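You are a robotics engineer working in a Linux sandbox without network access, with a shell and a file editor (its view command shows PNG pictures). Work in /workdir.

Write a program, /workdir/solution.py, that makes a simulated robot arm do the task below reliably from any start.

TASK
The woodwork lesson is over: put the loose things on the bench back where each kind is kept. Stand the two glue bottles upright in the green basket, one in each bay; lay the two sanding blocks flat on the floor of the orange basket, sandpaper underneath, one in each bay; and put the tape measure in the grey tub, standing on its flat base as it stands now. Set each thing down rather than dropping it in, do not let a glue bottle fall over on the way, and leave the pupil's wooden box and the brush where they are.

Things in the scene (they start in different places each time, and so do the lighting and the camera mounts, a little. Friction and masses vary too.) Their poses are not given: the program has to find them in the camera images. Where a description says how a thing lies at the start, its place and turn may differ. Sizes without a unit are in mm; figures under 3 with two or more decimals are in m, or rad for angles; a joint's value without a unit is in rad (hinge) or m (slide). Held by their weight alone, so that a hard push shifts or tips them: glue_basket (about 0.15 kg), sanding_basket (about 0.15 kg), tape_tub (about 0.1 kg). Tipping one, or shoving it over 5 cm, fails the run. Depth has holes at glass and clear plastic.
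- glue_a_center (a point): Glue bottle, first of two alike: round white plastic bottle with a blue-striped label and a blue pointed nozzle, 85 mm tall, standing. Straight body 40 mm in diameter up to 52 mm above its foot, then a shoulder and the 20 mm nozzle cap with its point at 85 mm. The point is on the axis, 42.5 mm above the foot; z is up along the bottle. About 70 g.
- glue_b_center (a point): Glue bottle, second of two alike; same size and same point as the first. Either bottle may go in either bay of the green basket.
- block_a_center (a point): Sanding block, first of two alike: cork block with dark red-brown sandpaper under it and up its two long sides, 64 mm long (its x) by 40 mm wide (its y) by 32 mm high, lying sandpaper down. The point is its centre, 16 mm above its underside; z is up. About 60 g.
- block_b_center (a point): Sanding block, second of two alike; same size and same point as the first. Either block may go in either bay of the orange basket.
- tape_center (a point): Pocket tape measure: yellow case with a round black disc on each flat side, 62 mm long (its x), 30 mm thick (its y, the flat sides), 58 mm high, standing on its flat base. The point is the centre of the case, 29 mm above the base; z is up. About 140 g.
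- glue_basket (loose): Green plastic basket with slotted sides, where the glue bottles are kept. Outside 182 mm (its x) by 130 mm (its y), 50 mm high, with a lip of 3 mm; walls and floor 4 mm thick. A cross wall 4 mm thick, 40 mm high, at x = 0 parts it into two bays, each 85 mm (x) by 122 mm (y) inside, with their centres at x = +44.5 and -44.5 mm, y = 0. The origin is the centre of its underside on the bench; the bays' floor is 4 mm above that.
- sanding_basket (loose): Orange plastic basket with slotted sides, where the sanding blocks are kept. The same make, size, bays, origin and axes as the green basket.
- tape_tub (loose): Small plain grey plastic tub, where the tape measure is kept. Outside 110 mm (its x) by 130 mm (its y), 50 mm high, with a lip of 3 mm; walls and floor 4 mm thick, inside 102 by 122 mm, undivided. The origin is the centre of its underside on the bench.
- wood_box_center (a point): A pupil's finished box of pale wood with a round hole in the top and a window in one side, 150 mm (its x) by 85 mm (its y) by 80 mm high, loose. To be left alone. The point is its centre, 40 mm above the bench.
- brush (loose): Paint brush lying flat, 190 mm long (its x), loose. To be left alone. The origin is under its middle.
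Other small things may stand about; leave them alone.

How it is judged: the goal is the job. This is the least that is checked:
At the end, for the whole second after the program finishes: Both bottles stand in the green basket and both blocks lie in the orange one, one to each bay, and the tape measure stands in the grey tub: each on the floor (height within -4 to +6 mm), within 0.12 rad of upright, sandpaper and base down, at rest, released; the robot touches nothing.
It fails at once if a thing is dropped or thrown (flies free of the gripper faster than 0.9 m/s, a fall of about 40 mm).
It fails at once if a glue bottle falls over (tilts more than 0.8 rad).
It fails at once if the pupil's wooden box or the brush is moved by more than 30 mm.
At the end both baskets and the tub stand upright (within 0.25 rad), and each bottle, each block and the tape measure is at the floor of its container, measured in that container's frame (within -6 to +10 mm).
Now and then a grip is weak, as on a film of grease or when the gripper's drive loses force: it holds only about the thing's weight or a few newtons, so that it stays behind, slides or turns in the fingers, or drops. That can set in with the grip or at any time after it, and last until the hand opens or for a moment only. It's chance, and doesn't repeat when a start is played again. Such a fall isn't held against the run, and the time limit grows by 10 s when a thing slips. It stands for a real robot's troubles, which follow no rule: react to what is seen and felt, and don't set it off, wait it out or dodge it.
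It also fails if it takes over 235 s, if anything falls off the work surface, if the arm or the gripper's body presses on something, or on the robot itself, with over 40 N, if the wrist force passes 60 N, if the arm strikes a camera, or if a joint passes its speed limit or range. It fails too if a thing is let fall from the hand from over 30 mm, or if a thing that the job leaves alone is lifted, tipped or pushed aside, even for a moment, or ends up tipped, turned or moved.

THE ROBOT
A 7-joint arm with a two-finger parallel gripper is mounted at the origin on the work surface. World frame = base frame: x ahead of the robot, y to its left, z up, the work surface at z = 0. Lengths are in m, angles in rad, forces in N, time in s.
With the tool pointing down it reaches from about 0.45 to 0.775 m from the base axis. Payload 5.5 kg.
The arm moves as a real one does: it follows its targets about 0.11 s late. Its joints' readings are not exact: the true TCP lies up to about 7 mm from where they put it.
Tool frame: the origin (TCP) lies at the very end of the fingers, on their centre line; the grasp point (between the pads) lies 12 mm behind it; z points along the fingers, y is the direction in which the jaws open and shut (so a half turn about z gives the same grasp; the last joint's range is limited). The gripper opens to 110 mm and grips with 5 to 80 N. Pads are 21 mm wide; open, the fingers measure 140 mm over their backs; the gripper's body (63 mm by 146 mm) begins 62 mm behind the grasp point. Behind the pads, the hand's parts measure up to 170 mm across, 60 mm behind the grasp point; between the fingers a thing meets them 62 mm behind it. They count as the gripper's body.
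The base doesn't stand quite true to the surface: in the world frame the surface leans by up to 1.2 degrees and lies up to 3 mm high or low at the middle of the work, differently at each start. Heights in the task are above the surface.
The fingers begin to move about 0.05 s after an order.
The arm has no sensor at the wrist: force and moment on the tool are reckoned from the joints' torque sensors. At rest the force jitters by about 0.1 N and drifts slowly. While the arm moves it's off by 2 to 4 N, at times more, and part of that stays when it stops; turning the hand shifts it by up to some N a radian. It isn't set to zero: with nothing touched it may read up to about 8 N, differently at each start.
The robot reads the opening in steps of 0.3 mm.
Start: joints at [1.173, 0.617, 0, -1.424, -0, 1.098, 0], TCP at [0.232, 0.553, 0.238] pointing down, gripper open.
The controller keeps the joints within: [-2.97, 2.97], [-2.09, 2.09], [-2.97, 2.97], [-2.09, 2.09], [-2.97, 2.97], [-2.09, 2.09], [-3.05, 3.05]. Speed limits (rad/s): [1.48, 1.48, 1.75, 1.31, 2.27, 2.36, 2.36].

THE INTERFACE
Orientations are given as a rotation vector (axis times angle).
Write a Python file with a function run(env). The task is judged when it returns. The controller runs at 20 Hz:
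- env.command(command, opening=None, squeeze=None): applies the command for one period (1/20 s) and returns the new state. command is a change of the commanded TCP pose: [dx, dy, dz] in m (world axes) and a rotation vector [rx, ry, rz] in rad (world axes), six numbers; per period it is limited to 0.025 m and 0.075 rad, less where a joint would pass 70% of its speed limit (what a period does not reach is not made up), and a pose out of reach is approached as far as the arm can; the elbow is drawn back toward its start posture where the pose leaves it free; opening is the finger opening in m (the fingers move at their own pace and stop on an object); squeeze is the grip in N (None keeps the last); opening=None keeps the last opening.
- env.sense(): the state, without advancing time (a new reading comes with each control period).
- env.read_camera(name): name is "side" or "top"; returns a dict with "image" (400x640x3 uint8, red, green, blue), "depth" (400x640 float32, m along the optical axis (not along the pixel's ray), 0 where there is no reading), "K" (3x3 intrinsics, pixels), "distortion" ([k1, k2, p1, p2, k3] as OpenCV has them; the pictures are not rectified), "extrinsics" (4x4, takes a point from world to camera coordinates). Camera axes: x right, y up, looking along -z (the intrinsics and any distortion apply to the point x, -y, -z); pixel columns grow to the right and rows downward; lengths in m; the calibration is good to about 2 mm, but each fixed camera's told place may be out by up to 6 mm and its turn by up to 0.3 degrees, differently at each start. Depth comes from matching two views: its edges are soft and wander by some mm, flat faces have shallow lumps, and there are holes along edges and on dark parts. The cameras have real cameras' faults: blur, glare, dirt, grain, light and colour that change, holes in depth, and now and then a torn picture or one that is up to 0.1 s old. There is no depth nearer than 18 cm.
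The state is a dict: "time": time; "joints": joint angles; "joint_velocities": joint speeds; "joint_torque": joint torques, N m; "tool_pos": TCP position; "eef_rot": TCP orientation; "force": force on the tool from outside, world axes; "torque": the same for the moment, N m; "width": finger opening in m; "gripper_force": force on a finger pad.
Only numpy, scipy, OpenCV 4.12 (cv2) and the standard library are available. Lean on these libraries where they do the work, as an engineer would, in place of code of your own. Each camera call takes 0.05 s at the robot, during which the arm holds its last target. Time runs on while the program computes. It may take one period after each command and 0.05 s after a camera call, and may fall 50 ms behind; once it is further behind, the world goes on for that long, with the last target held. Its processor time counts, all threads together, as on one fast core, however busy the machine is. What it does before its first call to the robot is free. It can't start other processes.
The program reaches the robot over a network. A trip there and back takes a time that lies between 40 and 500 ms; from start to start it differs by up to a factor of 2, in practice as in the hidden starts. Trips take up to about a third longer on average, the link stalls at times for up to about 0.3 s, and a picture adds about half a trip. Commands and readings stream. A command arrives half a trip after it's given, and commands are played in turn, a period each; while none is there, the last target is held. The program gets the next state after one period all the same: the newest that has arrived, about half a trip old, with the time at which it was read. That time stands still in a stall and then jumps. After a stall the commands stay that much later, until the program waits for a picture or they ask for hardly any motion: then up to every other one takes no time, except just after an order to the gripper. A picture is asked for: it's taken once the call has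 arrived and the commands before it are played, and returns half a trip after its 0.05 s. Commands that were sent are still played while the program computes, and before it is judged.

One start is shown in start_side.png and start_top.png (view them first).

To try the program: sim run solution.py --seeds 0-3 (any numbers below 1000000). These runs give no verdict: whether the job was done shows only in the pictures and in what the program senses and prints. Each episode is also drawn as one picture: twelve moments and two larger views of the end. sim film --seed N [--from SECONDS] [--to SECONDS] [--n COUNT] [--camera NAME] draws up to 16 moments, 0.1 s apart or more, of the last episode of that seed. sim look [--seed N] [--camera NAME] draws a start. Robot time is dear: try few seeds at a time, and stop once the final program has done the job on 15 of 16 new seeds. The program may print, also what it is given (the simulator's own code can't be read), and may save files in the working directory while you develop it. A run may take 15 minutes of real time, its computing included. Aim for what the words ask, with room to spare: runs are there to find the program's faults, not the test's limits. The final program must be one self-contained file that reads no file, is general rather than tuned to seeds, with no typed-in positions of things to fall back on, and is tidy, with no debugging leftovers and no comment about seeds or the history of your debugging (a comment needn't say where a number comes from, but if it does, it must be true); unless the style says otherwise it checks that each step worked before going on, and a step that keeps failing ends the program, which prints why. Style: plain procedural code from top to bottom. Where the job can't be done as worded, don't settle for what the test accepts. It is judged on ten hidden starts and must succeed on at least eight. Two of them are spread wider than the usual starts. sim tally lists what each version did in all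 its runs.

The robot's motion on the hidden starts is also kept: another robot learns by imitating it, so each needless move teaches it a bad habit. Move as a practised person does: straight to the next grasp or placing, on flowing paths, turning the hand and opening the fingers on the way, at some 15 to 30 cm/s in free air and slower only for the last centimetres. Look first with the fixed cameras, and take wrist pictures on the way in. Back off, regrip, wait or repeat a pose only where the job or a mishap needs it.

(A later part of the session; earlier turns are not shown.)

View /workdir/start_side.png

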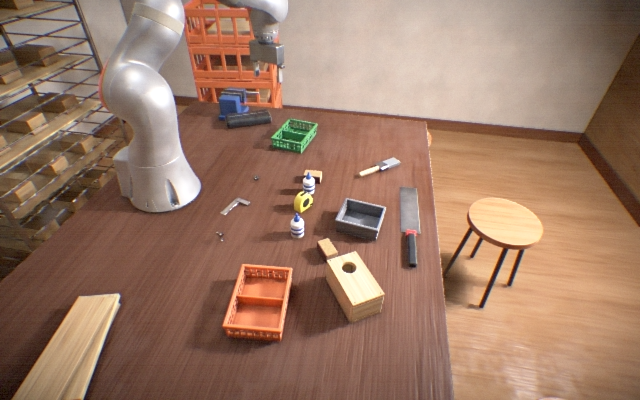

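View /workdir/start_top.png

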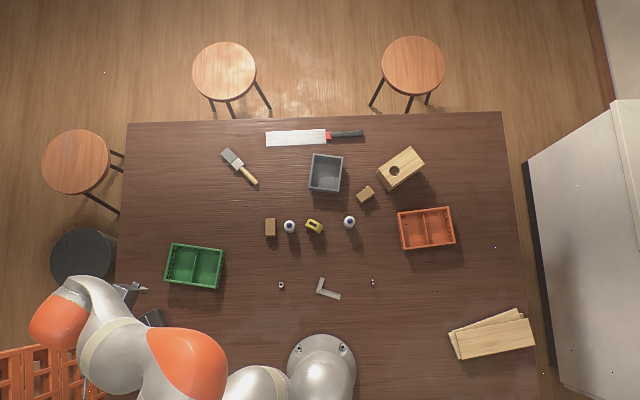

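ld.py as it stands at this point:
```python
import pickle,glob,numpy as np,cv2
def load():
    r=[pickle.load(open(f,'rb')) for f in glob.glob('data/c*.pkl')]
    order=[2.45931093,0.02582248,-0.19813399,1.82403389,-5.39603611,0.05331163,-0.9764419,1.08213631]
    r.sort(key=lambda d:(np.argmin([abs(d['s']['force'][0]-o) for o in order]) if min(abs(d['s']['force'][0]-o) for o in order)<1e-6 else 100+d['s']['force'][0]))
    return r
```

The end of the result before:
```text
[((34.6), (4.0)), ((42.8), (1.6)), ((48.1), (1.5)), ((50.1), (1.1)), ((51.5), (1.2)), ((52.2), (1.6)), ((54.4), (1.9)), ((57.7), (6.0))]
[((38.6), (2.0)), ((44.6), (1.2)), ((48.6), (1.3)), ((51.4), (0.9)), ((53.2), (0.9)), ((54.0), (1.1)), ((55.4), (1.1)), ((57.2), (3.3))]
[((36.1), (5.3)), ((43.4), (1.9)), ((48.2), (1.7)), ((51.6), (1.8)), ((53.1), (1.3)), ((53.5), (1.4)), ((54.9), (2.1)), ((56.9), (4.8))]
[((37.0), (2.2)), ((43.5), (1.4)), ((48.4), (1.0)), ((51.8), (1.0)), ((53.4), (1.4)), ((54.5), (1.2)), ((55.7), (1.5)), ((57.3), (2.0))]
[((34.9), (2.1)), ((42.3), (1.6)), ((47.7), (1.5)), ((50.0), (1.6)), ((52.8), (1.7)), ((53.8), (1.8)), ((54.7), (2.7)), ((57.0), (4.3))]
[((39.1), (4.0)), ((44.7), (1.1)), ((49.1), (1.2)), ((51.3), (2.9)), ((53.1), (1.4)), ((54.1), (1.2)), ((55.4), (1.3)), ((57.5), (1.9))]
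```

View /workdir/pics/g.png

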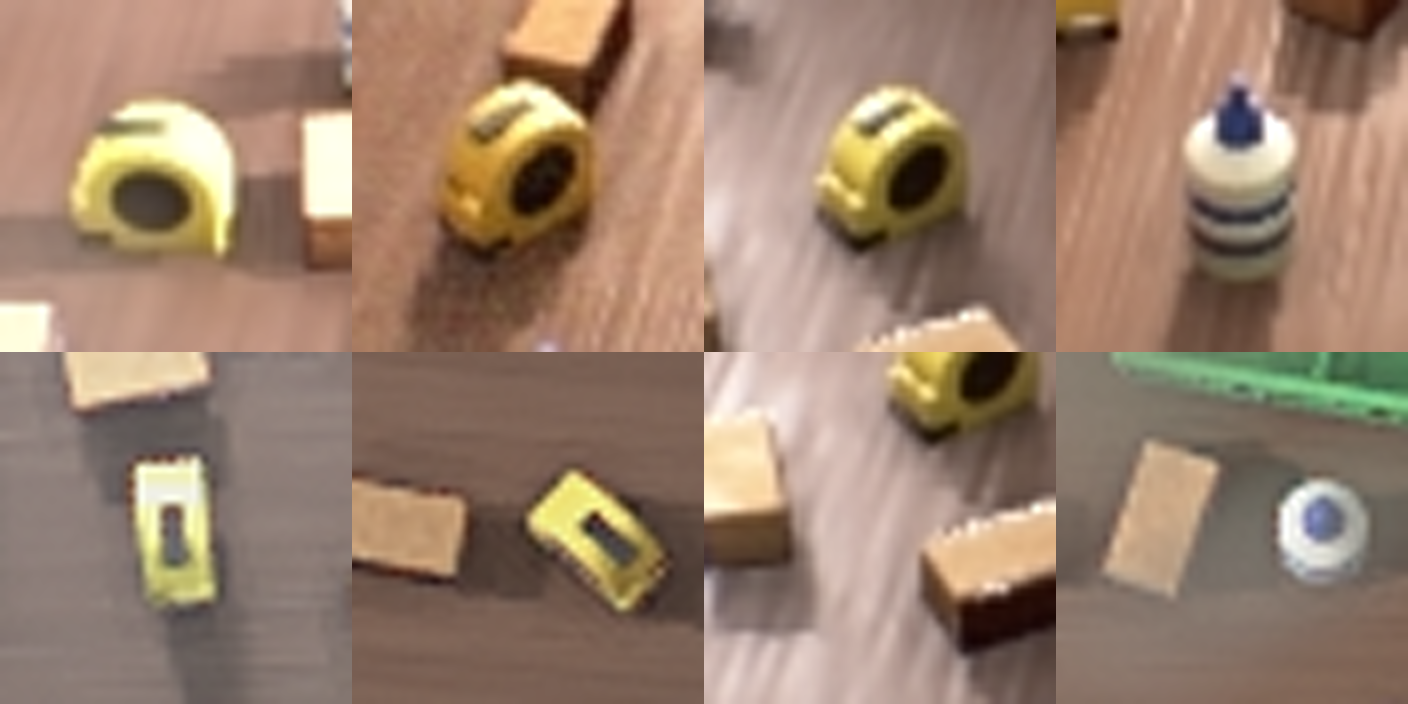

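```bash
cd /workdir; cat > p1.py <<'E'
"""Tidy the woodwork bench: glue bottles, sanding blocks and tape measure go to their containers.

Things are found by fitting their known shapes to the depth of both fixed cameras. Everything is
planned in the bench frame (the world frame levelled so that the bench is z = 0), and one picture
of the hand ties that frame to the arm's own readings. Lengths are in m and angles in rad.
"""
import itertools

import cv2
import numpy as np
from scipy.ndimage import gaussian_filter1d, maximum_filter1d
from scipy.optimize import approx_fprime, least_squares
from scipy.spatial import ConvexHull
from scipy.spatial.transform import Rotation, Slerp

cv2.setNumThreads(1)

UP = np.array([0.0, 0.0, 1.0])
MIDDLE = np.array([0.55, 0.0, 0.0])     # the bench frame is levelled about this point
CELL = 0.004                            # height map: cell size, corner and number of cells
MAP_CORNER = np.array([0.10, -0.72])
MAP_SHAPE = (215, 360)
DEPTH_BLUR = 1.0                        # softness of depth edges, in pixels


# ---------------------------------------------------------------- shapes

def cuboid(size, centre=(0, 0, 0)):
    return np.array(list(itertools.product((-0.5, 0.5), repeat=3))) * size + centre


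def turned_part(profile):
    """Corners of a round part, from (radius, z) pairs."""
    angles = np.linspace(0, 2 * np.pi, 12, endpoint=False)
    return np.array([(r * np.cos(a), r * np.sin(a), z) for r, z in profile for a in angles])


def open_tray(length, width):
    """Floor and walls of a container; a wall is as thick as its lip."""
    parts = [cuboid((length, width, 0.004), (0, 0, 0.002))]
    for side in (-1, 1):
        parts.append(cuboid((0.007, width + 0.006, 0.05), (side * (length - 0.001) / 2, 0, 0.025)))
        parts.append(cuboid((length + 0.006, 0.007, 0.05), (0, side * (width - 0.001) / 2, 0.025)))
    return parts


def tape_case():
    outline = [(0.031 * np.cos(a), 0.029 * np.sin(a)) for a in np.linspace(0, np.pi, 9)]
    outline += [(-0.031, -0.029), (0.031, -0.029)]
    return np.array([(x, y, z) for x, z in outline for y in (-0.015, 0.015)])


# Each shape is a list of convex parts. Loose things have their origin at their centre.
PARTS = {
    "box": [cuboid((0.150, 0.085, 0.080))],
    "basket": open_tray(0.182, 0.130) + [cuboid((0.004, 0.130, 0.04), (0, 0, 0.02))],
    "tub": open_tray(0.110, 0.130),
    "bottle": [turned_part([(0.0205, -0.0425), (0.0205, 0.0095), (0.011, 0.020)]),
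               turned_part([(0.010, 0.018), (0.009, 0.029), (0.002, 0.0425)])],
    "tape": [tape_case()],
    "block": [cuboid((0.064, 0.040, 0.032))],
}
FACES = {kind: [np.unique(ConvexHull(p).equations.round(7), axis=0).astype(np.float32) for p in parts]
         for kind, parts in PARTS.items()}
CORNERS = {kind: np.vstack(parts) for kind, parts in PARTS.items()}


def about_z(angle):
    return Rotation.from_rotvec(UP * angle)


def heading(vector):
    return np.arctan2(vector[1], vector[0])


def resting(kind, xy, rot, floor=0.0):
    """A thing of this kind, turned by rot, at rest on a floor of the given height."""
    return {"kind": kind, "rot": rot,
            "pos": np.array([xy[0], xy[1], floor - rot.apply(CORNERS[kind])[:, 2].min()])}


def corners(thing):
    return thing["rot"].apply(CORNERS[thing["kind"]]) + thing["pos"]


def cast(thing, origins, rays):
    """How far each ray runs before it meets the thing (inf where it misses)."""
    rot = thing["rot"].as_matrix().astype(np.float32)
    origins = (np.atleast_2d(origins) - thing["pos"]).astype(np.float32)
    nearest = np.inf
    for faces in FACES[thing["kind"]]:
        normals = faces[:, :3] @ rot.T
        slope = normals @ rays.T + 1e-9
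        reach = -(normals @ origins.T + faces[:, 3:]) / slope
        enter = np.where(slope < 0, reach, -np.inf).max(axis=0)
        leave = np.where(slope > 0, reach, np.inf).min(axis=0)
        nearest = np.minimum(nearest, np.where(enter < leave, enter, np.inf))
    return nearest


# ---------------------------------------------------------------- cameras

def mean_picture(shots):
    """Colour and depth averaged over shots of a still scene; depth is nan where there is none."""
    depths = np.array([shot["depth"] for shot in shots])
    count = (depths > 0).sum(axis=0)
    depth = np.where(count > 0, depths.sum(axis=0) / np.maximum(count, 1), np.nan)
    return {"image": np.mean([shot["image"] for shot in shots], axis=0, dtype=np.float32),
            "depth": depth.astype(np.float32)}


def cloud(view):
    return view["origin"] + view["rays"] * view["depth"][..., None]


def move_view(view, rot, shift):
    """Turn the view's frame about the middle of the bench, then shift it."""
    view["origin"] = rot.apply(view["origin"] - MIDDLE) + MIDDLE + shift
    view["rays"] = view["rays"] @ rot.as_matrix().T.astype(np.float32)
    view["rot"] = rot * view["rot"]
    view["levelling"] = rot * view["levelling"]


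def levelled_view(shots):
    """A camera's picture and its rays, in a frame where the bench it sees is z = 0."""
    view = mean_picture(shots)
    view["K"], view["distortion"] = np.array(shots[0]["K"]), np.array(shots[0]["distortion"])
    to_world = np.linalg.inv(shots[0]["extrinsics"])
    rot = Rotation.from_matrix(to_world[:3, :3] * (1, -1, -1))
    rows, cols = view["depth"].shape
    pixels = np.dstack(np.meshgrid(np.arange(cols), np.arange(rows))).astype(np.float32)
    flat = cv2.undistortPoints(pixels.reshape(-1, 1, 2), view["K"], view["distortion"])
    rays = cv2.convertPointsToHomogeneous(flat).reshape(rows, cols, 3)
    view.update(origin=to_world[:3, 3], rot=rot, levelling=Rotation.identity(),
                rays=rays @ rot.as_matrix().T.astype(np.float32))

    points = cloud(view)[::2, ::2].reshape(-1, 3) - MIDDLE
    points = points[(np.abs(points) < (0.28, 0.55, 0.03)).all(axis=1)]
    design = np.column_stack([points[:, :2], np.ones(len(points))])
    on_bench = np.ones(len(points), bool)
    for band in (0.012, 0.008, 0.005, 0.004, 0.004):
        plane = np.linalg.lstsq(design[on_bench], points[on_bench, 2], rcond=None)[0]
        on_bench = np.abs(points[:, 2] - design @ plane) < band
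    move_view(view, Rotation.from_rotvec([-plane[1], plane[0], 0]), -plane[2] * UP)
    return view


def project(view, points):
    local = view["rot"].inv().apply(np.atleast_2d(points) - view["origin"])
    return cv2.projectPoints(local, np.zeros(3), np.zeros(3), view["K"], view["distortion"])[0][:, 0]


def window(view, points, border=4):
    """The part of the picture that holds the points."""
    pixels = project(view, points)
    size = np.array(view["depth"].shape[::-1])
    low = np.clip(pixels.min(axis=0) - border, 0, size - 2).astype(int)
    high = np.clip(pixels.max(axis=0) + border + 2, low + 2, size).astype(int)
    return np.s_[low[1]:high[1], low[0]:high[0]]


def backdrop(view, area, things):
    """Rays of a window at twice the resolution, and the depth of the bench and things along them."""
    rays = cv2.resize(view["rays"][area], None, fx=2, fy=2)
    depth = (-view["origin"][2] / rays[..., 2]).astype(np.float32)
    for thing in things:
        other = window(view, corners(thing), 0)
        if all(a.start < b.stop and b.start < a.stop for a, b in zip(area, other)):
            depth = np.minimum(depth, cast(thing, view["origin"], rays.reshape(-1, 3)).reshape(depth.shape))
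    return rays, depth


def height_error(view, area, behind, thing=None):
    """How much higher each pixel of a window is seen than expected (0 where there is no depth)."""
    rays, depth = behind
    if thing is not None:
        depth = np.minimum(depth, cast(thing, view["origin"], rays.reshape(-1, 3)).reshape(depth.shape))
    depth = cv2.GaussianBlur(cv2.resize(depth, None, fx=0.5, fy=0.5, interpolation=cv2.INTER_AREA),
                             (0, 0), DEPTH_BLUR)
    return np.nan_to_num((view["depth"][area] - depth) * view["rays"][area][..., 2])


def refine(view, thing, others):
    """Slide and turn a thing until it would give the depth that the view has."""
    area = window(view, corners(thing))
    behind = backdrop(view, area, others)
    radius = np.linalg.norm(CORNERS[thing["kind"]][:, :2], axis=1).max()

    def moved(step):
        return dict(thing, pos=thing["pos"] + (step[0], step[1], 0), rot=about_z(step[2] / radius) * thing["rot"])

    def error(step):
        return height_error(view, area, behind, moved(step)).ravel()

    def slope(step):
        return (approx_fprime(step, error, 0.0015) + approx_fprime(step, error, -0.0015)) / 2

    fit = least_squares(error, np.zeros(3), slope, loss="soft_l1", f_scale=0.005, x_scale=0.005,
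                        ftol=0.003, max_nfev=7)
    return moved(fit.x)


# ---------------------------------------------------------------- finding things

def height_map(view):
    """Heights over the bench as seen from above, and which cells aren't hidden by the arm."""
    points = cloud(view).reshape(-1, 3)
    points = points[np.abs(points[:, 2] - 0.06) < 0.08]
    cells = np.rint((points[:, :2] - MAP_CORNER) / CELL).astype(int)
    inside = ((cells >= 0) & (cells < MAP_SHAPE)).all(axis=1)
    heights = np.full(MAP_SHAPE, -1, np.float32)
    np.maximum.at(heights, tuple(cells[inside].T), points[inside, 2].astype(np.float32))
    heights = np.where(heights > -1, heights, cv2.dilate(heights, np.ones((3, 3))))
    return np.maximum(heights, 0), heights > -1


def relief(thing, xs, ys):
    """The thing's height over a grid of places."""
    places = np.stack(np.meshgrid(xs, ys, [1.0], indexing="ij"), axis=-1).reshape(-1, 3)
    drop = cast(thing, places, -UP[None].astype(np.float32))
    return np.maximum(1 - drop, 0).reshape(len(xs), len(ys)).astype(np.float32)


def patterns(kind, rests):
    """Height patterns of a kind in its resting poses, each with the cells to be compared."""
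    reach = int(np.linalg.norm(CORNERS[kind], axis=1).max() / CELL) + 3
    ticks = np.arange(-2 * reach, 2 * reach + 1) * CELL / 2
    found = []
    for rest, span, count in rests:
        for yaw in np.linspace(0, span, count, endpoint=False):
            rot = about_z(yaw) * rest
            fine = relief(resting(kind, (0, 0), rot), ticks, ticks)
            pattern = cv2.GaussianBlur(fine, (0, 0), 1.2)[::2, ::2].copy()
            mask = cv2.dilate((pattern > 0.012).astype(np.float32), np.ones((3, 3)), iterations=2)
            found.append((rot, pattern, mask))
    return found


STANDING = Rotation.identity()
PATTERNS = {kind: patterns(kind, [(STANDING, np.pi, 1 if kind == "bottle" else 12 if kind in ("tape", "block") else 30)])
            for kind in PARTS}


def best_match(heights, free, choices):
    """Where one of the patterns fits the free cells best: (misfit, xy, rotation); misfit 1 is bare bench."""
    best = (np.inf, None, None)
    for rot, pattern, mask in choices:
        whole = (mask * pattern ** 2).sum()
        shown = cv2.filter2D(free, -1, mask * pattern ** 2, borderType=cv2.BORDER_CONSTANT)
        cross = cv2.filter2D(free * heights, -1, mask * pattern, borderType=cv2.BORDER_CONSTANT)
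        square = cv2.filter2D(free * heights ** 2, -1, mask, borderType=cv2.BORDER_CONSTANT)
        misfit = (square - 2 * cross + shown + 0.5 * (whole - shown)) / whole
        misfit[shown < 0.5 * whole] = np.inf
        cell = np.unravel_index(misfit.argmin(), MAP_SHAPE)
        if misfit[cell] < best[0]:
            best = (misfit[cell], MAP_CORNER + CELL * np.array(cell), rot)
    return best
E
cat > t1.py <<'E'
import time;t=time.time()
from p1 import *
import p1
print('imp',time.time()-t)
from ld import load
import pickle,glob
np.set_printoptions(precision=1,suppress=True)
D=load()+[pickle.load(open(f,'rb')) for f in sorted(glob.glob('data/g*.pkl'))]
XS=MAP_CORNER[0]+CELL*np.arange(MAP_SHAPE[0]);YS=MAP_CORNER[1]+CELL*np.arange(MAP_SHAPE[1])
ims=[]
for e in D:
    t=time.time()
    top=levelled_view([f[1] for f in e['f'][0:6:2]]);side=levelled_view([f[1] for f in e['f'][1:4:2]])
    t1=time.time()
    H,seen=height_map(top);free=seen.astype('f4');things=[];ms=[]
    for kind in('box','basket','basket','tub','bottle','bottle','tape','block','block'):
        m,xy,rot=best_match(H,free,PATTERNS[kind]);th=resting(kind,xy,rot);things.append(th);ms.append(m)
        free[cv2.dilate(relief(th,XS,YS),np.ones((3,3)))>.012]=0
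    t2=time.time()
    for i,th in enumerate(things): things[i]=refine(top,th,things[:i]+things[i+1:])
    t3=time.time()
    st=list(things)
    for i,th in enumerate(st): st[i]=refine(side,th,st[:i]+st[i+1:])
    print('time',np.diff([t,t1,t2,t3,time.time()])*1e3)
    for a,b,m in zip(things,st,ms): print('  ',a['kind'].ljust(7),'%.2f'%m,a['pos']*1e3,(b['pos']-a['pos'])[:2]*1e3,round(np.degrees((b['rot']*a['rot'].inv()).as_rotvec()[2]),1))
    r=[]
    for v,ar,tt in((top,np.s_[120:300,150:480],things),(side,np.s_[130:310,170:430],st)):
        er=height_error(v,ar,backdrop(v,ar,tt));r.append(cv2.resize(np.clip(128+er*128/.02,0,255).astype('u1'),None,fx=2.5,fy=2.5,interpolation=0))
    ims.append(np.hstack(r))
cv2.imwrite('pics/g.png',np.vstack(ims[:3]))
E
OPENBLAS_NUM_THREADS=1 python3 t1.py
```

View /workdir/pics/g.png

```text
imp 0.43601059913635254
time [  65.  1643.4  201.6  303.3]
   box     0.14 [700.7 334.2  40. ] [-5.4  1.1] 0.7
   basket  0.53 [ 454.2 -347.1    0. ] [-5.6  0.4] 1.2
   basket  0.42 [ 454.4 -346.2    0. ] [-6.3 -0.8] 1.4
   tub     0.53 [ 945.1 -100.9    0. ] [-2.6  3.5] -1.6
   bottle  0.10 [539.1 -33.4  42.5] [-6.9 -2.2] -0.1
   bottle  0.11 [430.5 -65.5  42.5] [-4.6  1.5] -13.0
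   tape    0.13 [433.4 169.7  29. ] [-7.6 -2.7] -3.8
   block   0.07 [548.2  36.7  16. ] [-6.4  1.8] 5.3
   block   0.11 [535.2 144.4  16. ] [-5.1  0.5] 7.3
time [  53.7 1628.5  234.1  392.7]
   box     0.15 [696.4 289.9  40. ] [ 7.9 -7.1] -3.4
   basket  0.56 [ 403.2 -388.8    0. ] [ 4.  -9.3] -1.1
   basket  0.43 [ 402.7 -388.5    0. ] [ 5.1 -9.6] 0.5
   tub     0.54 [ 945.8 -120.6    0. ] [ 0.4 -0.1] -3.2
   bottle  0.10 [ 395.3 -239.4   42.5] [ 4.9 -9.8] -75.0
   bottle  0.11 [532.  139.6  42.5] [  6.8 -10.5] -34.4
   tape    0.07 [448.2  24.4  29. ] [  4.7 -10.2] -4.0
   block   0.06 [408.3 -92.8  16. ] [ 5.9 -8.8] -0.2
   block   0.10 [528.9  37.8  16. ] [ 4.4 -8.3] 2.4
time [  56.2 1767.   240.6  423.7]
   box     0.17 [ 756.1 -261.5   40. ] [-2.1  7. ] -0.4
   basket  0.54 [ 404.4 -311.9    0. ] [-2.8  3.2] -0.4
   basket  0.45 [ 403.8 -311.8    0. ] [-2.3  3.6] -0.2
   tub     0.59 [ 409.3 -340.3    0. ] [-4.4  4.8] -1.1
   bottle  0.10 [550.5  21.7  42.5] [-2.2  3.3] 22.0
   bottle  0.14 [ 641.9 -141.    42.5] [-1.4  5. ] 11.2
   tape    0.15 [531.6 102.5  29. ] [-2.4 -0.5] -6.4
   block   0.08 [ 425.1 -145.    16. ] [-1.4  4.9] -5.2
   block   0.15 [448.7  39.   16. ] [-2.6  2.7] 3.4
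time [  53.4 1662.6  218.3  321. ]
   box     0.18 [723.8 303.3  40. ] [ 3.1 10.1] -1.4
   basket  0.58 [712.6 -14.9   0. ] [0.5 6.4] 0.5
   basket  0.40 [712.6 -14.1   0. ] [0.6 6. ] 1.0
   tub     0.58 [723.5  -4.9   0. ] [ 3.2 20.1] 1.7
   bottle  0.10 [356.8 241.8  42.5] [1.1 9. ] 7.5
   bottle  0.14 [ 542.6 -152.6   42.5] [2.3 6.4] -31.2
   tape    0.08 [453.9 -24.4  29. ] [2.2 6.6] 4.6
   block   0.09 [427.7  83.8  16. ] [2.1 7.6] 2.2
   block   0.09 [569.9  -0.7  16. ] [2.  5.4] 7.3
time [  56.6 1779.4  166.   209.3]
   box     0.16 [ 725.7 -265.9   40. ] [2.6 0.8] 0.6
   basket  0.60 [924.7 -61.9   0. ] [-1.2  4.8] 0.5
   basket  0.64 [919.1 -47.2   0. ] [-0.1 -4.3] -1.3
   tub     0.62 [638.7 -35.9   0. ] [ 0.1 -0.1] 0.1
   bottle  0.11 [ 498.3 -222.9   42.5] [ 3.4 -4.5] 13.0
   bottle  0.12 [440.  218.3  42.5] [-0.4 -4.4] -6.2
   tape    0.16 [447.5 -71.5  29. ] [ 3.8 -2.3] 13.6
   block   0.09 [447.4  19.4  16. ] [-0.2 -3.3] 7.3
   block   0.15 [608.7  95.9  16. ] [ 2.1 -5.2] 5.1
time [  58.8 1752.4  219.1  222.2]
   box     0.14 [ 746.  -286.1   40. ] [1.1 0.6] 1.7
   basket  0.47 [588.  52.   0.] [-0.2  1.3] 0.1
   basket  0.45 [588.2  53.    0. ] [-0.2  0.4] 0.1
   tub     0.53 [ 497.4 -304.3    0. ] [-0.5  0.5] -0.5
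   bottle  0.07 [430.5 155.8  42.5] [-1.8 -2.2] 14.3
   bottle  0.11 [ 533.6 -142.5   42.5] [-0.1 -2.4] 13.5
   tape    0.08 [469.8  29.3  29. ] [-0.1 -0.3] 3.8
   block   0.07 [418.4 -46.6  16. ] [ 2.7 -3.3] 3.7
   block   0.09 [ 444.7 -137.4   16. ] [ 1.1 -2.3] -2.4
time [  54.9 1727.2  224.   274.3]
   box     0.16 [670.  309.5  40. ] [9.1 6.9] 2.1
   basket  0.50 [684.7 -94.4   0. ] [4.1 2.8] -1.2
   basket  0.44 [684.6 -95.2   0. ] [5.  4.3] -0.4
   tub     0.52 [ 495.9 -254.5    0. ] [3. 7.] 1.1
   bottle  0.08 [585.8 157.8  42.5] [9.4 5.5] 0.9
   bottle  0.11 [361.2 217.5  42.5] [6.4 6.6] 4.1
   tape    0.14 [496.9  73.4  29. ] [7.3 3.6] 8.5
   block   0.06 [542.6 -49.3  16. ] [5.  6.3] -0.1
   block   0.08 [417.5 -19.9  16. ] [6.3 2.3] -1.7
time [  56.  1758.   204.4  260.4]
   box     0.15 [ 693.8 -292.9   40. ] [-1.9  3.3] 1.0
   basket  0.49 [ 490.7 -301.1    0. ] [-3.8  2. ] -1.3
   basket  0.47 [ 488.2 -298.8    0. ] [-1.5 -0.4] -1.2
   tub     0.54 [932.6 -88.4   0. ] [-3.8  0.8] -2.0
   bottle  0.12 [ 471.8 -161.1   42.5] [-0.9  0.3] 1.6
   bottle  0.14 [533.8  53.6  42.5] [-3.5  1.5] 7.5
   tape    0.21 [510.6 178.3  29. ] [-5.9  1.3] 4.8
   block   0.09 [430.3 -85.   16. ] [-3.1 -3. ] 5.4
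   block   0.09 [413.2 116.   16. ] [ 1.3 -2.6] 4.8
time [  56.1 1760.8  245.6  167. ]
   box     0.18 [732.4 322.4  40. ] [-2.2 -6.7] -0.2
   basket  0.56 [558.2 285.2   0. ] [ 0.4 -0. ] -0.2
   basket  0.43 [559.8 285.4   0. ] [-1.9 -0.2] 0.3
   tub     0.54 [555.1 320.6   0. ] [-2.6  2.2] 0.7
   bottle  0.09 [ 525.2 -210.7   42.5] [-0.3 -5.3] -40.0
   bottle  0.10 [449.9 123.5  42.5] [-2.1 -2.9] 16.0
   tape    0.08 [521.4   6.2  29. ] [ 0.9 -4.5] -7.6
   block   0.09 [ 450.  -182.9   16. ] [ 0.3 -4.4] 3.4
   block   0.11 [419.2 -82.7  16. ] [-1.6 -5.8] -1.2
time [  56.4 1717.5  277.8  370.4]
   box     0.16 [725.1 335.9  40. ] [-13.3   4.2] -0.3
   basket  0.49 [ 412.8 -312.8    0. ] [-12.1  -1.2] 0.4
   basket  0.49 [ 410.5 -311.8    0. ] [-10.8  -2.3] 0.5
   tub     0.57 [ 416.2 -286.1    0. ] [-10.6  -0.3] -0.9
   bottle  0.10 [437.6 -49.3  42.5] [-10.   1.] 13.1
   bottle  0.15 [595.5  46.9  42.5] [-13.1   1.1] 2.2
   tape    0.13 [517.3 143.   29. ] [-13.1   5.4] 6.8
   block   0.08 [ 501.8 -152.6   16. ] [-7.9  2.2] -0.4
   block   0.08 [525.9 -15.5  16. ] [-10.9   1.7] -1.4
time [  56.6 1847.5  244.8  412. ]
   box     0.16 [ 724.3 -292.2   40. ] [-2.5  9.5] -0.0
   basket  0.48 [ 524.8 -247.3    0. ] [1.4 7.9] 2.5
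   basket  0.48 [ 527.9 -246.8    0. ] [-2.1  8.4] 2.2
   tub     0.53 [ 533.6 -298.3    0. ] [-3.4 24. ] 2.1
   bottle  0.05 [424.2 -29.9  42.5] [0.8 7.1] 7.5
   bottle  0.12 [541.2 -60.9  42.5] [-3.5  9. ] 2.2
   tape    0.21 [585.7 186.7  29. ] [-3.9  9.1] -8.4
   block   0.08 [469.2  67.   16. ] [-2.7  5.1] 1.1
   block   0.09 [456.1 218.9  16. ] [-7.   6.6] -1.1
```

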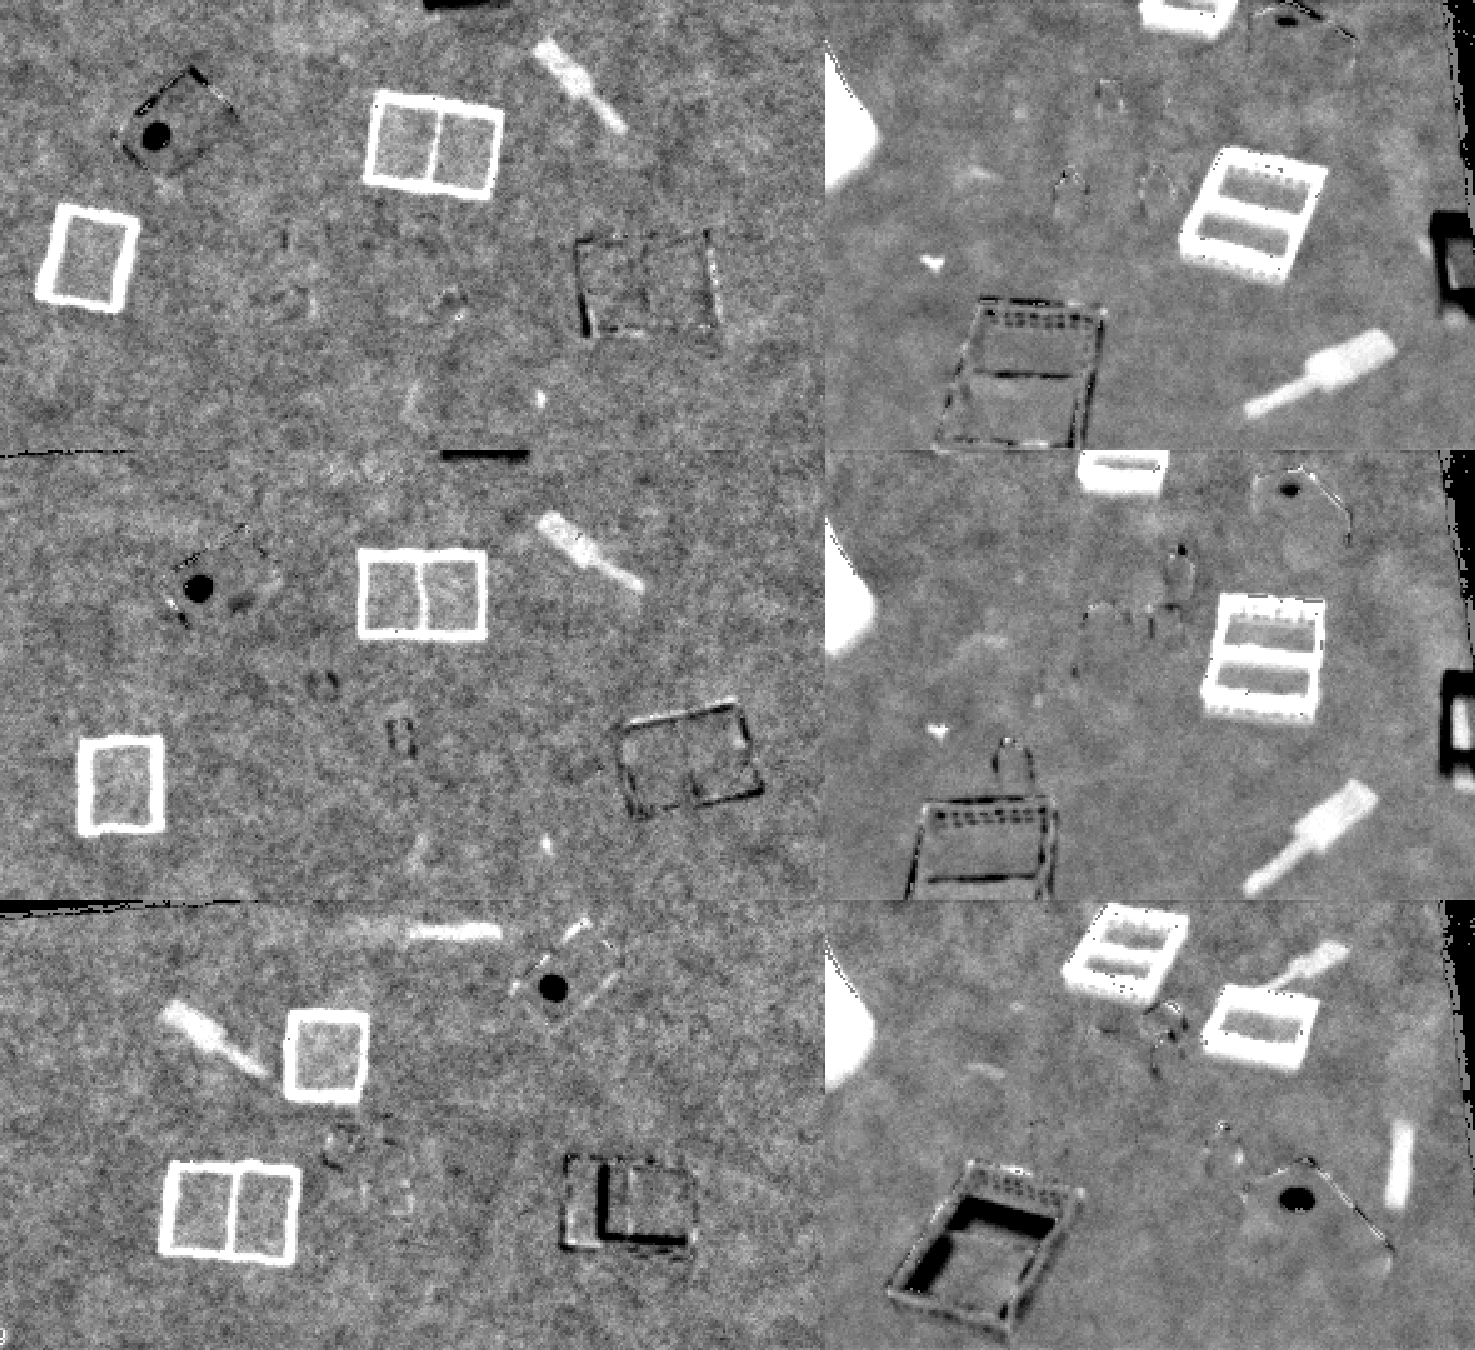

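```bash
cd /workdir; python3 - <<'E'
s=open('p1.py').read()
s=s[:s.index('def patterns(kind')].replace('MAP_SHAPE = (215, 360)','MAP_SHAPE = (216, 360)')
s=s.replace("import cv2\nimport numpy as np\n","import cv2\nimport numpy as np\nfrom scipy.fft import irfft2, rfft2\n").replace(", maximum_filter1d","")
s+='''def spectrum(kernel):
    """Spectrum that correlates a map with a small kernel about the kernel's centre."""
    padded = np.zeros(MAP_SHAPE, np.float32)
    padded[:len(kernel), :len(kernel)] = kernel
    return rfft2(np.roll(padded, -(len(kernel) // 2), axis=(0, 1))).conj()


def patterns(kind, rest, span, count):
    """Height patterns of a kind in one resting pose, turned in even steps through an angle."""
    reach = int(np.linalg.norm(CORNERS[kind], axis=1).max() / CELL) + 5
    ticks = np.arange(-2 * reach, 2 * reach + 1) * CELL / 2
    found = []
    for yaw in np.linspace(0, span, count, endpoint=False):
        rot = about_z(yaw) * rest
        fine = cv2.dilate(relief(resting(kind, (0, 0), rot), ticks, ticks), np.ones((3, 3)))
        pattern = cv2.GaussianBlur(fine, (0, 0), 1.5)[::2, ::2]
        mask = cv2.dilate((pattern > 0.015).astype(np.float32), np.ones((3, 3)))
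        found.append({"rot": rot, "energy": (mask * pattern ** 2).sum(), "mask": spectrum(mask),
                      "height": spectrum(mask * pattern), "square": spectrum(mask * pattern ** 2)})
    return found


STANDING = Rotation.identity()
UPRIGHT_PATTERNS = {kind: patterns(kind, STANDING, np.pi, count) for kind, count in
                    (("box", 18), ("basket", 36), ("tub", 24), ("bottle", 1), ("tape", 12), ("block", 12))}


def best_match(heights, free, choices):
    """The best fit of any of the patterns to the free cells: misfit (1 on bare bench), place, turn."""
    ones, linear, square = (rfft2(free * heights ** power) for power in range(3))
    best = (np.inf, None, None)
    for pattern in choices:
        # Squared height difference; the share of the pattern that is hidden counts as 70% wrong.
        total = square * pattern["mask"] - 2 * linear * pattern["height"] + 0.3 * ones * pattern["square"]
        misfit = irfft2(total) / pattern["energy"] + 0.7
        cell = np.unravel_index(misfit.argmin(), MAP_SHAPE)
        if misfit[cell] < best[0]:
            best = (misfit[cell], MAP_CORNER + CELL * np.array(cell), pattern["rot"])
    return best
'''
open('p1.py','w').write(s)
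s=open('t1.py').read().replace('PATTERNS','UPRIGHT_PATTERNS').replace("np.ones((3,3)))>.012","np.ones((5,5)))>.012")
open('t1.py','w').write(s)
E
OPENBLAS_NUM_THREADS=1 python3 t1.py
```

View /workdir/pics/g.png

```text
imp 0.522045373916626
time [ 86.3 117.5 195.3 290.9]
   box     0.08 [700.8 334.2  40. ] [-5.4  1.2] 0.7
   basket  0.14 [ 454.2 -348.2    0. ] [-6.2  1.1] 1.0
   basket  0.16 [665.8 -45.7   0. ] [-7.1  1.1] -1.0
   tub     0.24 [508.5 458.2   0. ] [-7.1  1.2] 0.9
   bottle  0.04 [539.4 -33.3  42.5] [-7.3 -2.3] -11.5
   bottle  0.06 [430.5 -65.5  42.5] [-4.6  1.5] -13.0
   tape    0.04 [433.4 169.7  29. ] [-7.6 -2.7] -3.8
   block   0.04 [535.2 144.4  16. ] [-5.   0.5] 7.4
   block   0.07 [548.2  36.7  16. ] [-6.5  1.7] 5.0
time [ 49.9 100.3 151.5 282.9]
   box     0.08 [696.6 289.9  40. ] [ 7.4 -6.7] -3.5
   basket  0.18 [ 404.7 -388.3    0. ] [  3.6 -10.8] -0.6
   basket  0.18 [667.1 -13.4   0. ] [ 5.9 -8.8] 0.5
   tub     0.26 [397.2 435.4   0. ] [ 6.3 -6.3] -0.5
   bottle  0.06 [ 395.3 -239.6   42.5] [ 5.2 -9.7] -80.1
   bottle  0.08 [532.2 139.9  42.5] [  6.7 -10.9] 48.0
   tape    0.09 [448.2  24.4  29. ] [  4.7 -10.2] -4.0
   block   0.05 [528.9  37.8  16. ] [ 4.4 -8.3] 2.4
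   block   0.06 [408.4 -92.7  16. ] [ 5.8 -8.7] -0.9
time [ 49.5 100.5 185.2 271.9]
   box     0.08 [ 756.1 -261.7   40. ] [-2.1  7.2] -0.2
   basket  0.15 [ 404.  -313.1    0. ] [-3.2  5.4] -0.7
   basket  0.18 [448.9 268.5   0. ] [-5.1  4.5] 0.4
   tub     0.19 [672.1 113.3   0. ] [-6.  5.] -1.0
   bottle  0.06 [550.5  21.7  42.5] [-2.3  3.7] 24.2
   bottle  0.06 [ 641.9 -141.    42.5] [-1.4  5. ] 11.2
   tape    0.07 [531.8 102.9  29. ] [-2.6 -0.9] -1.8
   block   0.07 [ 425.1 -144.9   16. ] [-1.4  4.9] -5.5
   block   0.07 [448.7  39.   16. ] [-2.6  2.7] 3.4
time [ 49.3 100.5 195.4 271.2]
   box     0.10 [723.9 303.3  40. ] [ 3.  10.1] -1.3
   basket  0.19 [712.6 -13.8   0. ] [1.1 8. ] -0.1
   basket  0.19 [ 560.2 -421.7    0. ] [0.1 6.7] -0.3
   tub     0.21 [452.8 341.7   0. ] [1.9 9. ] 0.4
   bottle  0.07 [356.8 241.8  42.5] [1.1 9. ] 7.5
   bottle  0.08 [ 542.7 -152.6   42.5] [2.2 6.4] -62.2
   tape    0.04 [453.9 -24.4  29. ] [2.2 6.6] 4.6
   block   0.05 [427.7  83.8  16. ] [2.1 7.6] 2.2
   block   0.05 [569.9  -0.7  16. ] [2.  5.4] 7.3
time [ 49.9  99.4 186.3 277.7]
   box     0.09 [ 725.8 -266.1   40. ] [2.5 1. ] 0.6
   basket  0.17 [ 525.9 -425.3    0. ] [ 1.9 -0.4] 0.3
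   basket  0.18 [578.8 318.8   0. ] [-3.5  1.7] 0.1
   tub     0.23 [638.7 -35.9   0. ] [ 0.1 -0. ] 0.3
   bottle  0.06 [ 498.3 -222.9   42.5] [ 3.4 -4.5] 13.0
   bottle  0.07 [440.  218.4  42.5] [-0.4 -4.2] -2.9
   tape    0.05 [447.4 -71.2  29. ] [ 3.8 -2.6] 13.2
   block   0.05 [447.4  19.5  16. ] [-0.2 -3.6] 6.8
   block   0.06 [608.7  95.9  16. ] [ 2.3 -5.3] 5.4
time [ 50.1 101.1 179.2 208.8]
   box     0.08 [ 746.  -286.1   40. ] [1.1 0.6] 1.6
   basket  0.16 [588.2  53.5   0. ] [-0.7  1.2] 1.0
   basket  0.19 [436.3 331.6   0. ] [-3.1  0.6] 0.6
   tub     0.15 [ 497.5 -304.3    0. ] [-0.5  0.6] -0.3
   bottle  0.05 [ 533.6 -142.5   42.5] [-0.1 -2.4] 13.5
   bottle  0.06 [430.5 155.8  42.5] [-0.8 -5.8] 26.1
   tape    0.04 [469.8  29.3  29. ] [-0.1 -0.3] 3.8
   block   0.05 [418.4 -46.6  16. ] [ 2.7 -3.3] 3.7
   block   0.10 [ 444.7 -137.3   16. ] [ 1.2 -2.5] 0.2
time [ 50.4 102.3 193.7 258.6]
   box     0.09 [670.  309.5  40. ] [9.2 7.2] 2.0
   basket  0.15 [684.6 -95.6   0. ] [5.5 6.2] -0.3
   basket  0.21 [477.  424.3   0. ] [8.3 7.4] 0.9
   tub     0.15 [ 495.9 -254.5    0. ] [3.1 7. ] 1.1
   bottle  0.05 [361.2 217.5  42.5] [6.4 6.6] 4.1
   bottle  0.07 [585.8 157.8  42.5] [9.4 5.5] 0.9
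   tape    0.06 [496.4  73.2  29. ] [7.9 3.6] 10.4
   block   0.04 [417.5 -19.9  16. ] [6.3 2.3] -1.7
   block   0.10 [542.6 -49.3  16. ] [5.  6.3] -0.1
time [ 49.8  98.5 178.5 213.3]
   box     0.08 [ 693.9 -293.    40. ] [-1.8  1.4] 0.9
   basket  0.14 [ 489.6 -302.1    0. ] [-3.1  2.7] -0.9
   basket  0.21 [687.5 -87.2   0. ] [-4.1  1.1] -0.7
   tub     0.23 [477.  449.7   0. ] [-3.5 -0.5] 0.2
   bottle  0.05 [533.7  53.8  42.5] [-3.1  1.7] -11.2
   bottle  0.06 [ 471.8 -161.1   42.5] [-1.   0.1] 3.2
   tape    0.07 [510.6 178.3  29. ] [-5.9  1.4] 4.8
   block   0.05 [413.2 116.   16. ] [ 1.3 -2.6] 4.6
   block   0.06 [430.3 -85.   16. ] [-3.1 -2.9] 5.4
time [ 49.4 100.3 156.6 220.2]
   box     0.09 [732.4 322.4  40. ] [-2.1 -6.7] -0.2
   basket  0.16 [560.3 285.7   0. ] [-3.3 -0. ] 0.4
   basket  0.20 [634.9  -7.    0. ] [-1.8 -2.2] -1.0
   tub     0.19 [ 405.6 -389.6    0. ] [-1.7 -2.6] -1.0
   bottle  0.04 [449.9 123.5  42.5] [-2.1 -2.9] 16.0
   bottle  0.06 [ 525.2 -210.7   42.5] [-0.3 -5.3] -40.0
   tape    0.04 [521.4   6.2  29. ] [ 0.9 -4.5] -7.7
   block   0.05 [419.2 -82.7  16. ] [-1.8 -5.9] -1.4
   block   0.06 [ 450.  -182.9   16. ] [ 0.4 -4.8] 3.3
time [ 49.4  99.  183.8 305.8]
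   box     0.09 [725.2 335.8  40. ] [-13.4   4.3] -0.1
   basket  0.15 [ 409.8 -314.8    0. ] [-10.    1.4] 0.6
   basket  0.19 [714.7 -56.6   0. ] [-11.4   3.7] -0.0
   tub     0.16 [526.1 277.7   0. ] [-16.1   3.7] 2.5
   bottle  0.07 [437.7 -49.4  42.5] [-10.1   1.3] -8.8
   bottle  0.07 [595.3  46.9  42.5] [-13.2   1.9] -25.4
   tape    0.07 [517.4 143.   29. ] [-13.2   3.3] 3.9
   block   0.04 [525.9 -15.5  16. ] [-10.9   1.7] -1.4
   block   0.07 [ 501.9 -152.6   16. ] [-7.9  2.1] -0.4
time [ 49.2  99.1 182.7 286.4]
   box     0.09 [ 724.3 -292.2   40. ] [-2.5  9.5] 0.0
   basket  0.17 [ 529.  -249.3    0. ] [-3.5 10.2] 0.6
   basket  0.19 [689.6  -4.2   0. ] [-4.   9.8] -0.3
   tub     0.21 [567.1 351.8   0. ] [-4.6  7.4] 0.5
   bottle  0.06 [541.2 -60.9  42.5] [-3.5  9. ] 2.2
   bottle  0.09 [424.2 -29.9  42.5] [0.8 7.1] 7.5
   tape    0.06 [585.7 186.7  29. ] [-4.   8.6] -10.0
   block   0.05 [469.2  67.   16. ] [-2.7  5.1] 1.1
   block   0.06 [456.1 218.9  16. ] [-7.   6.6] -1.1
```

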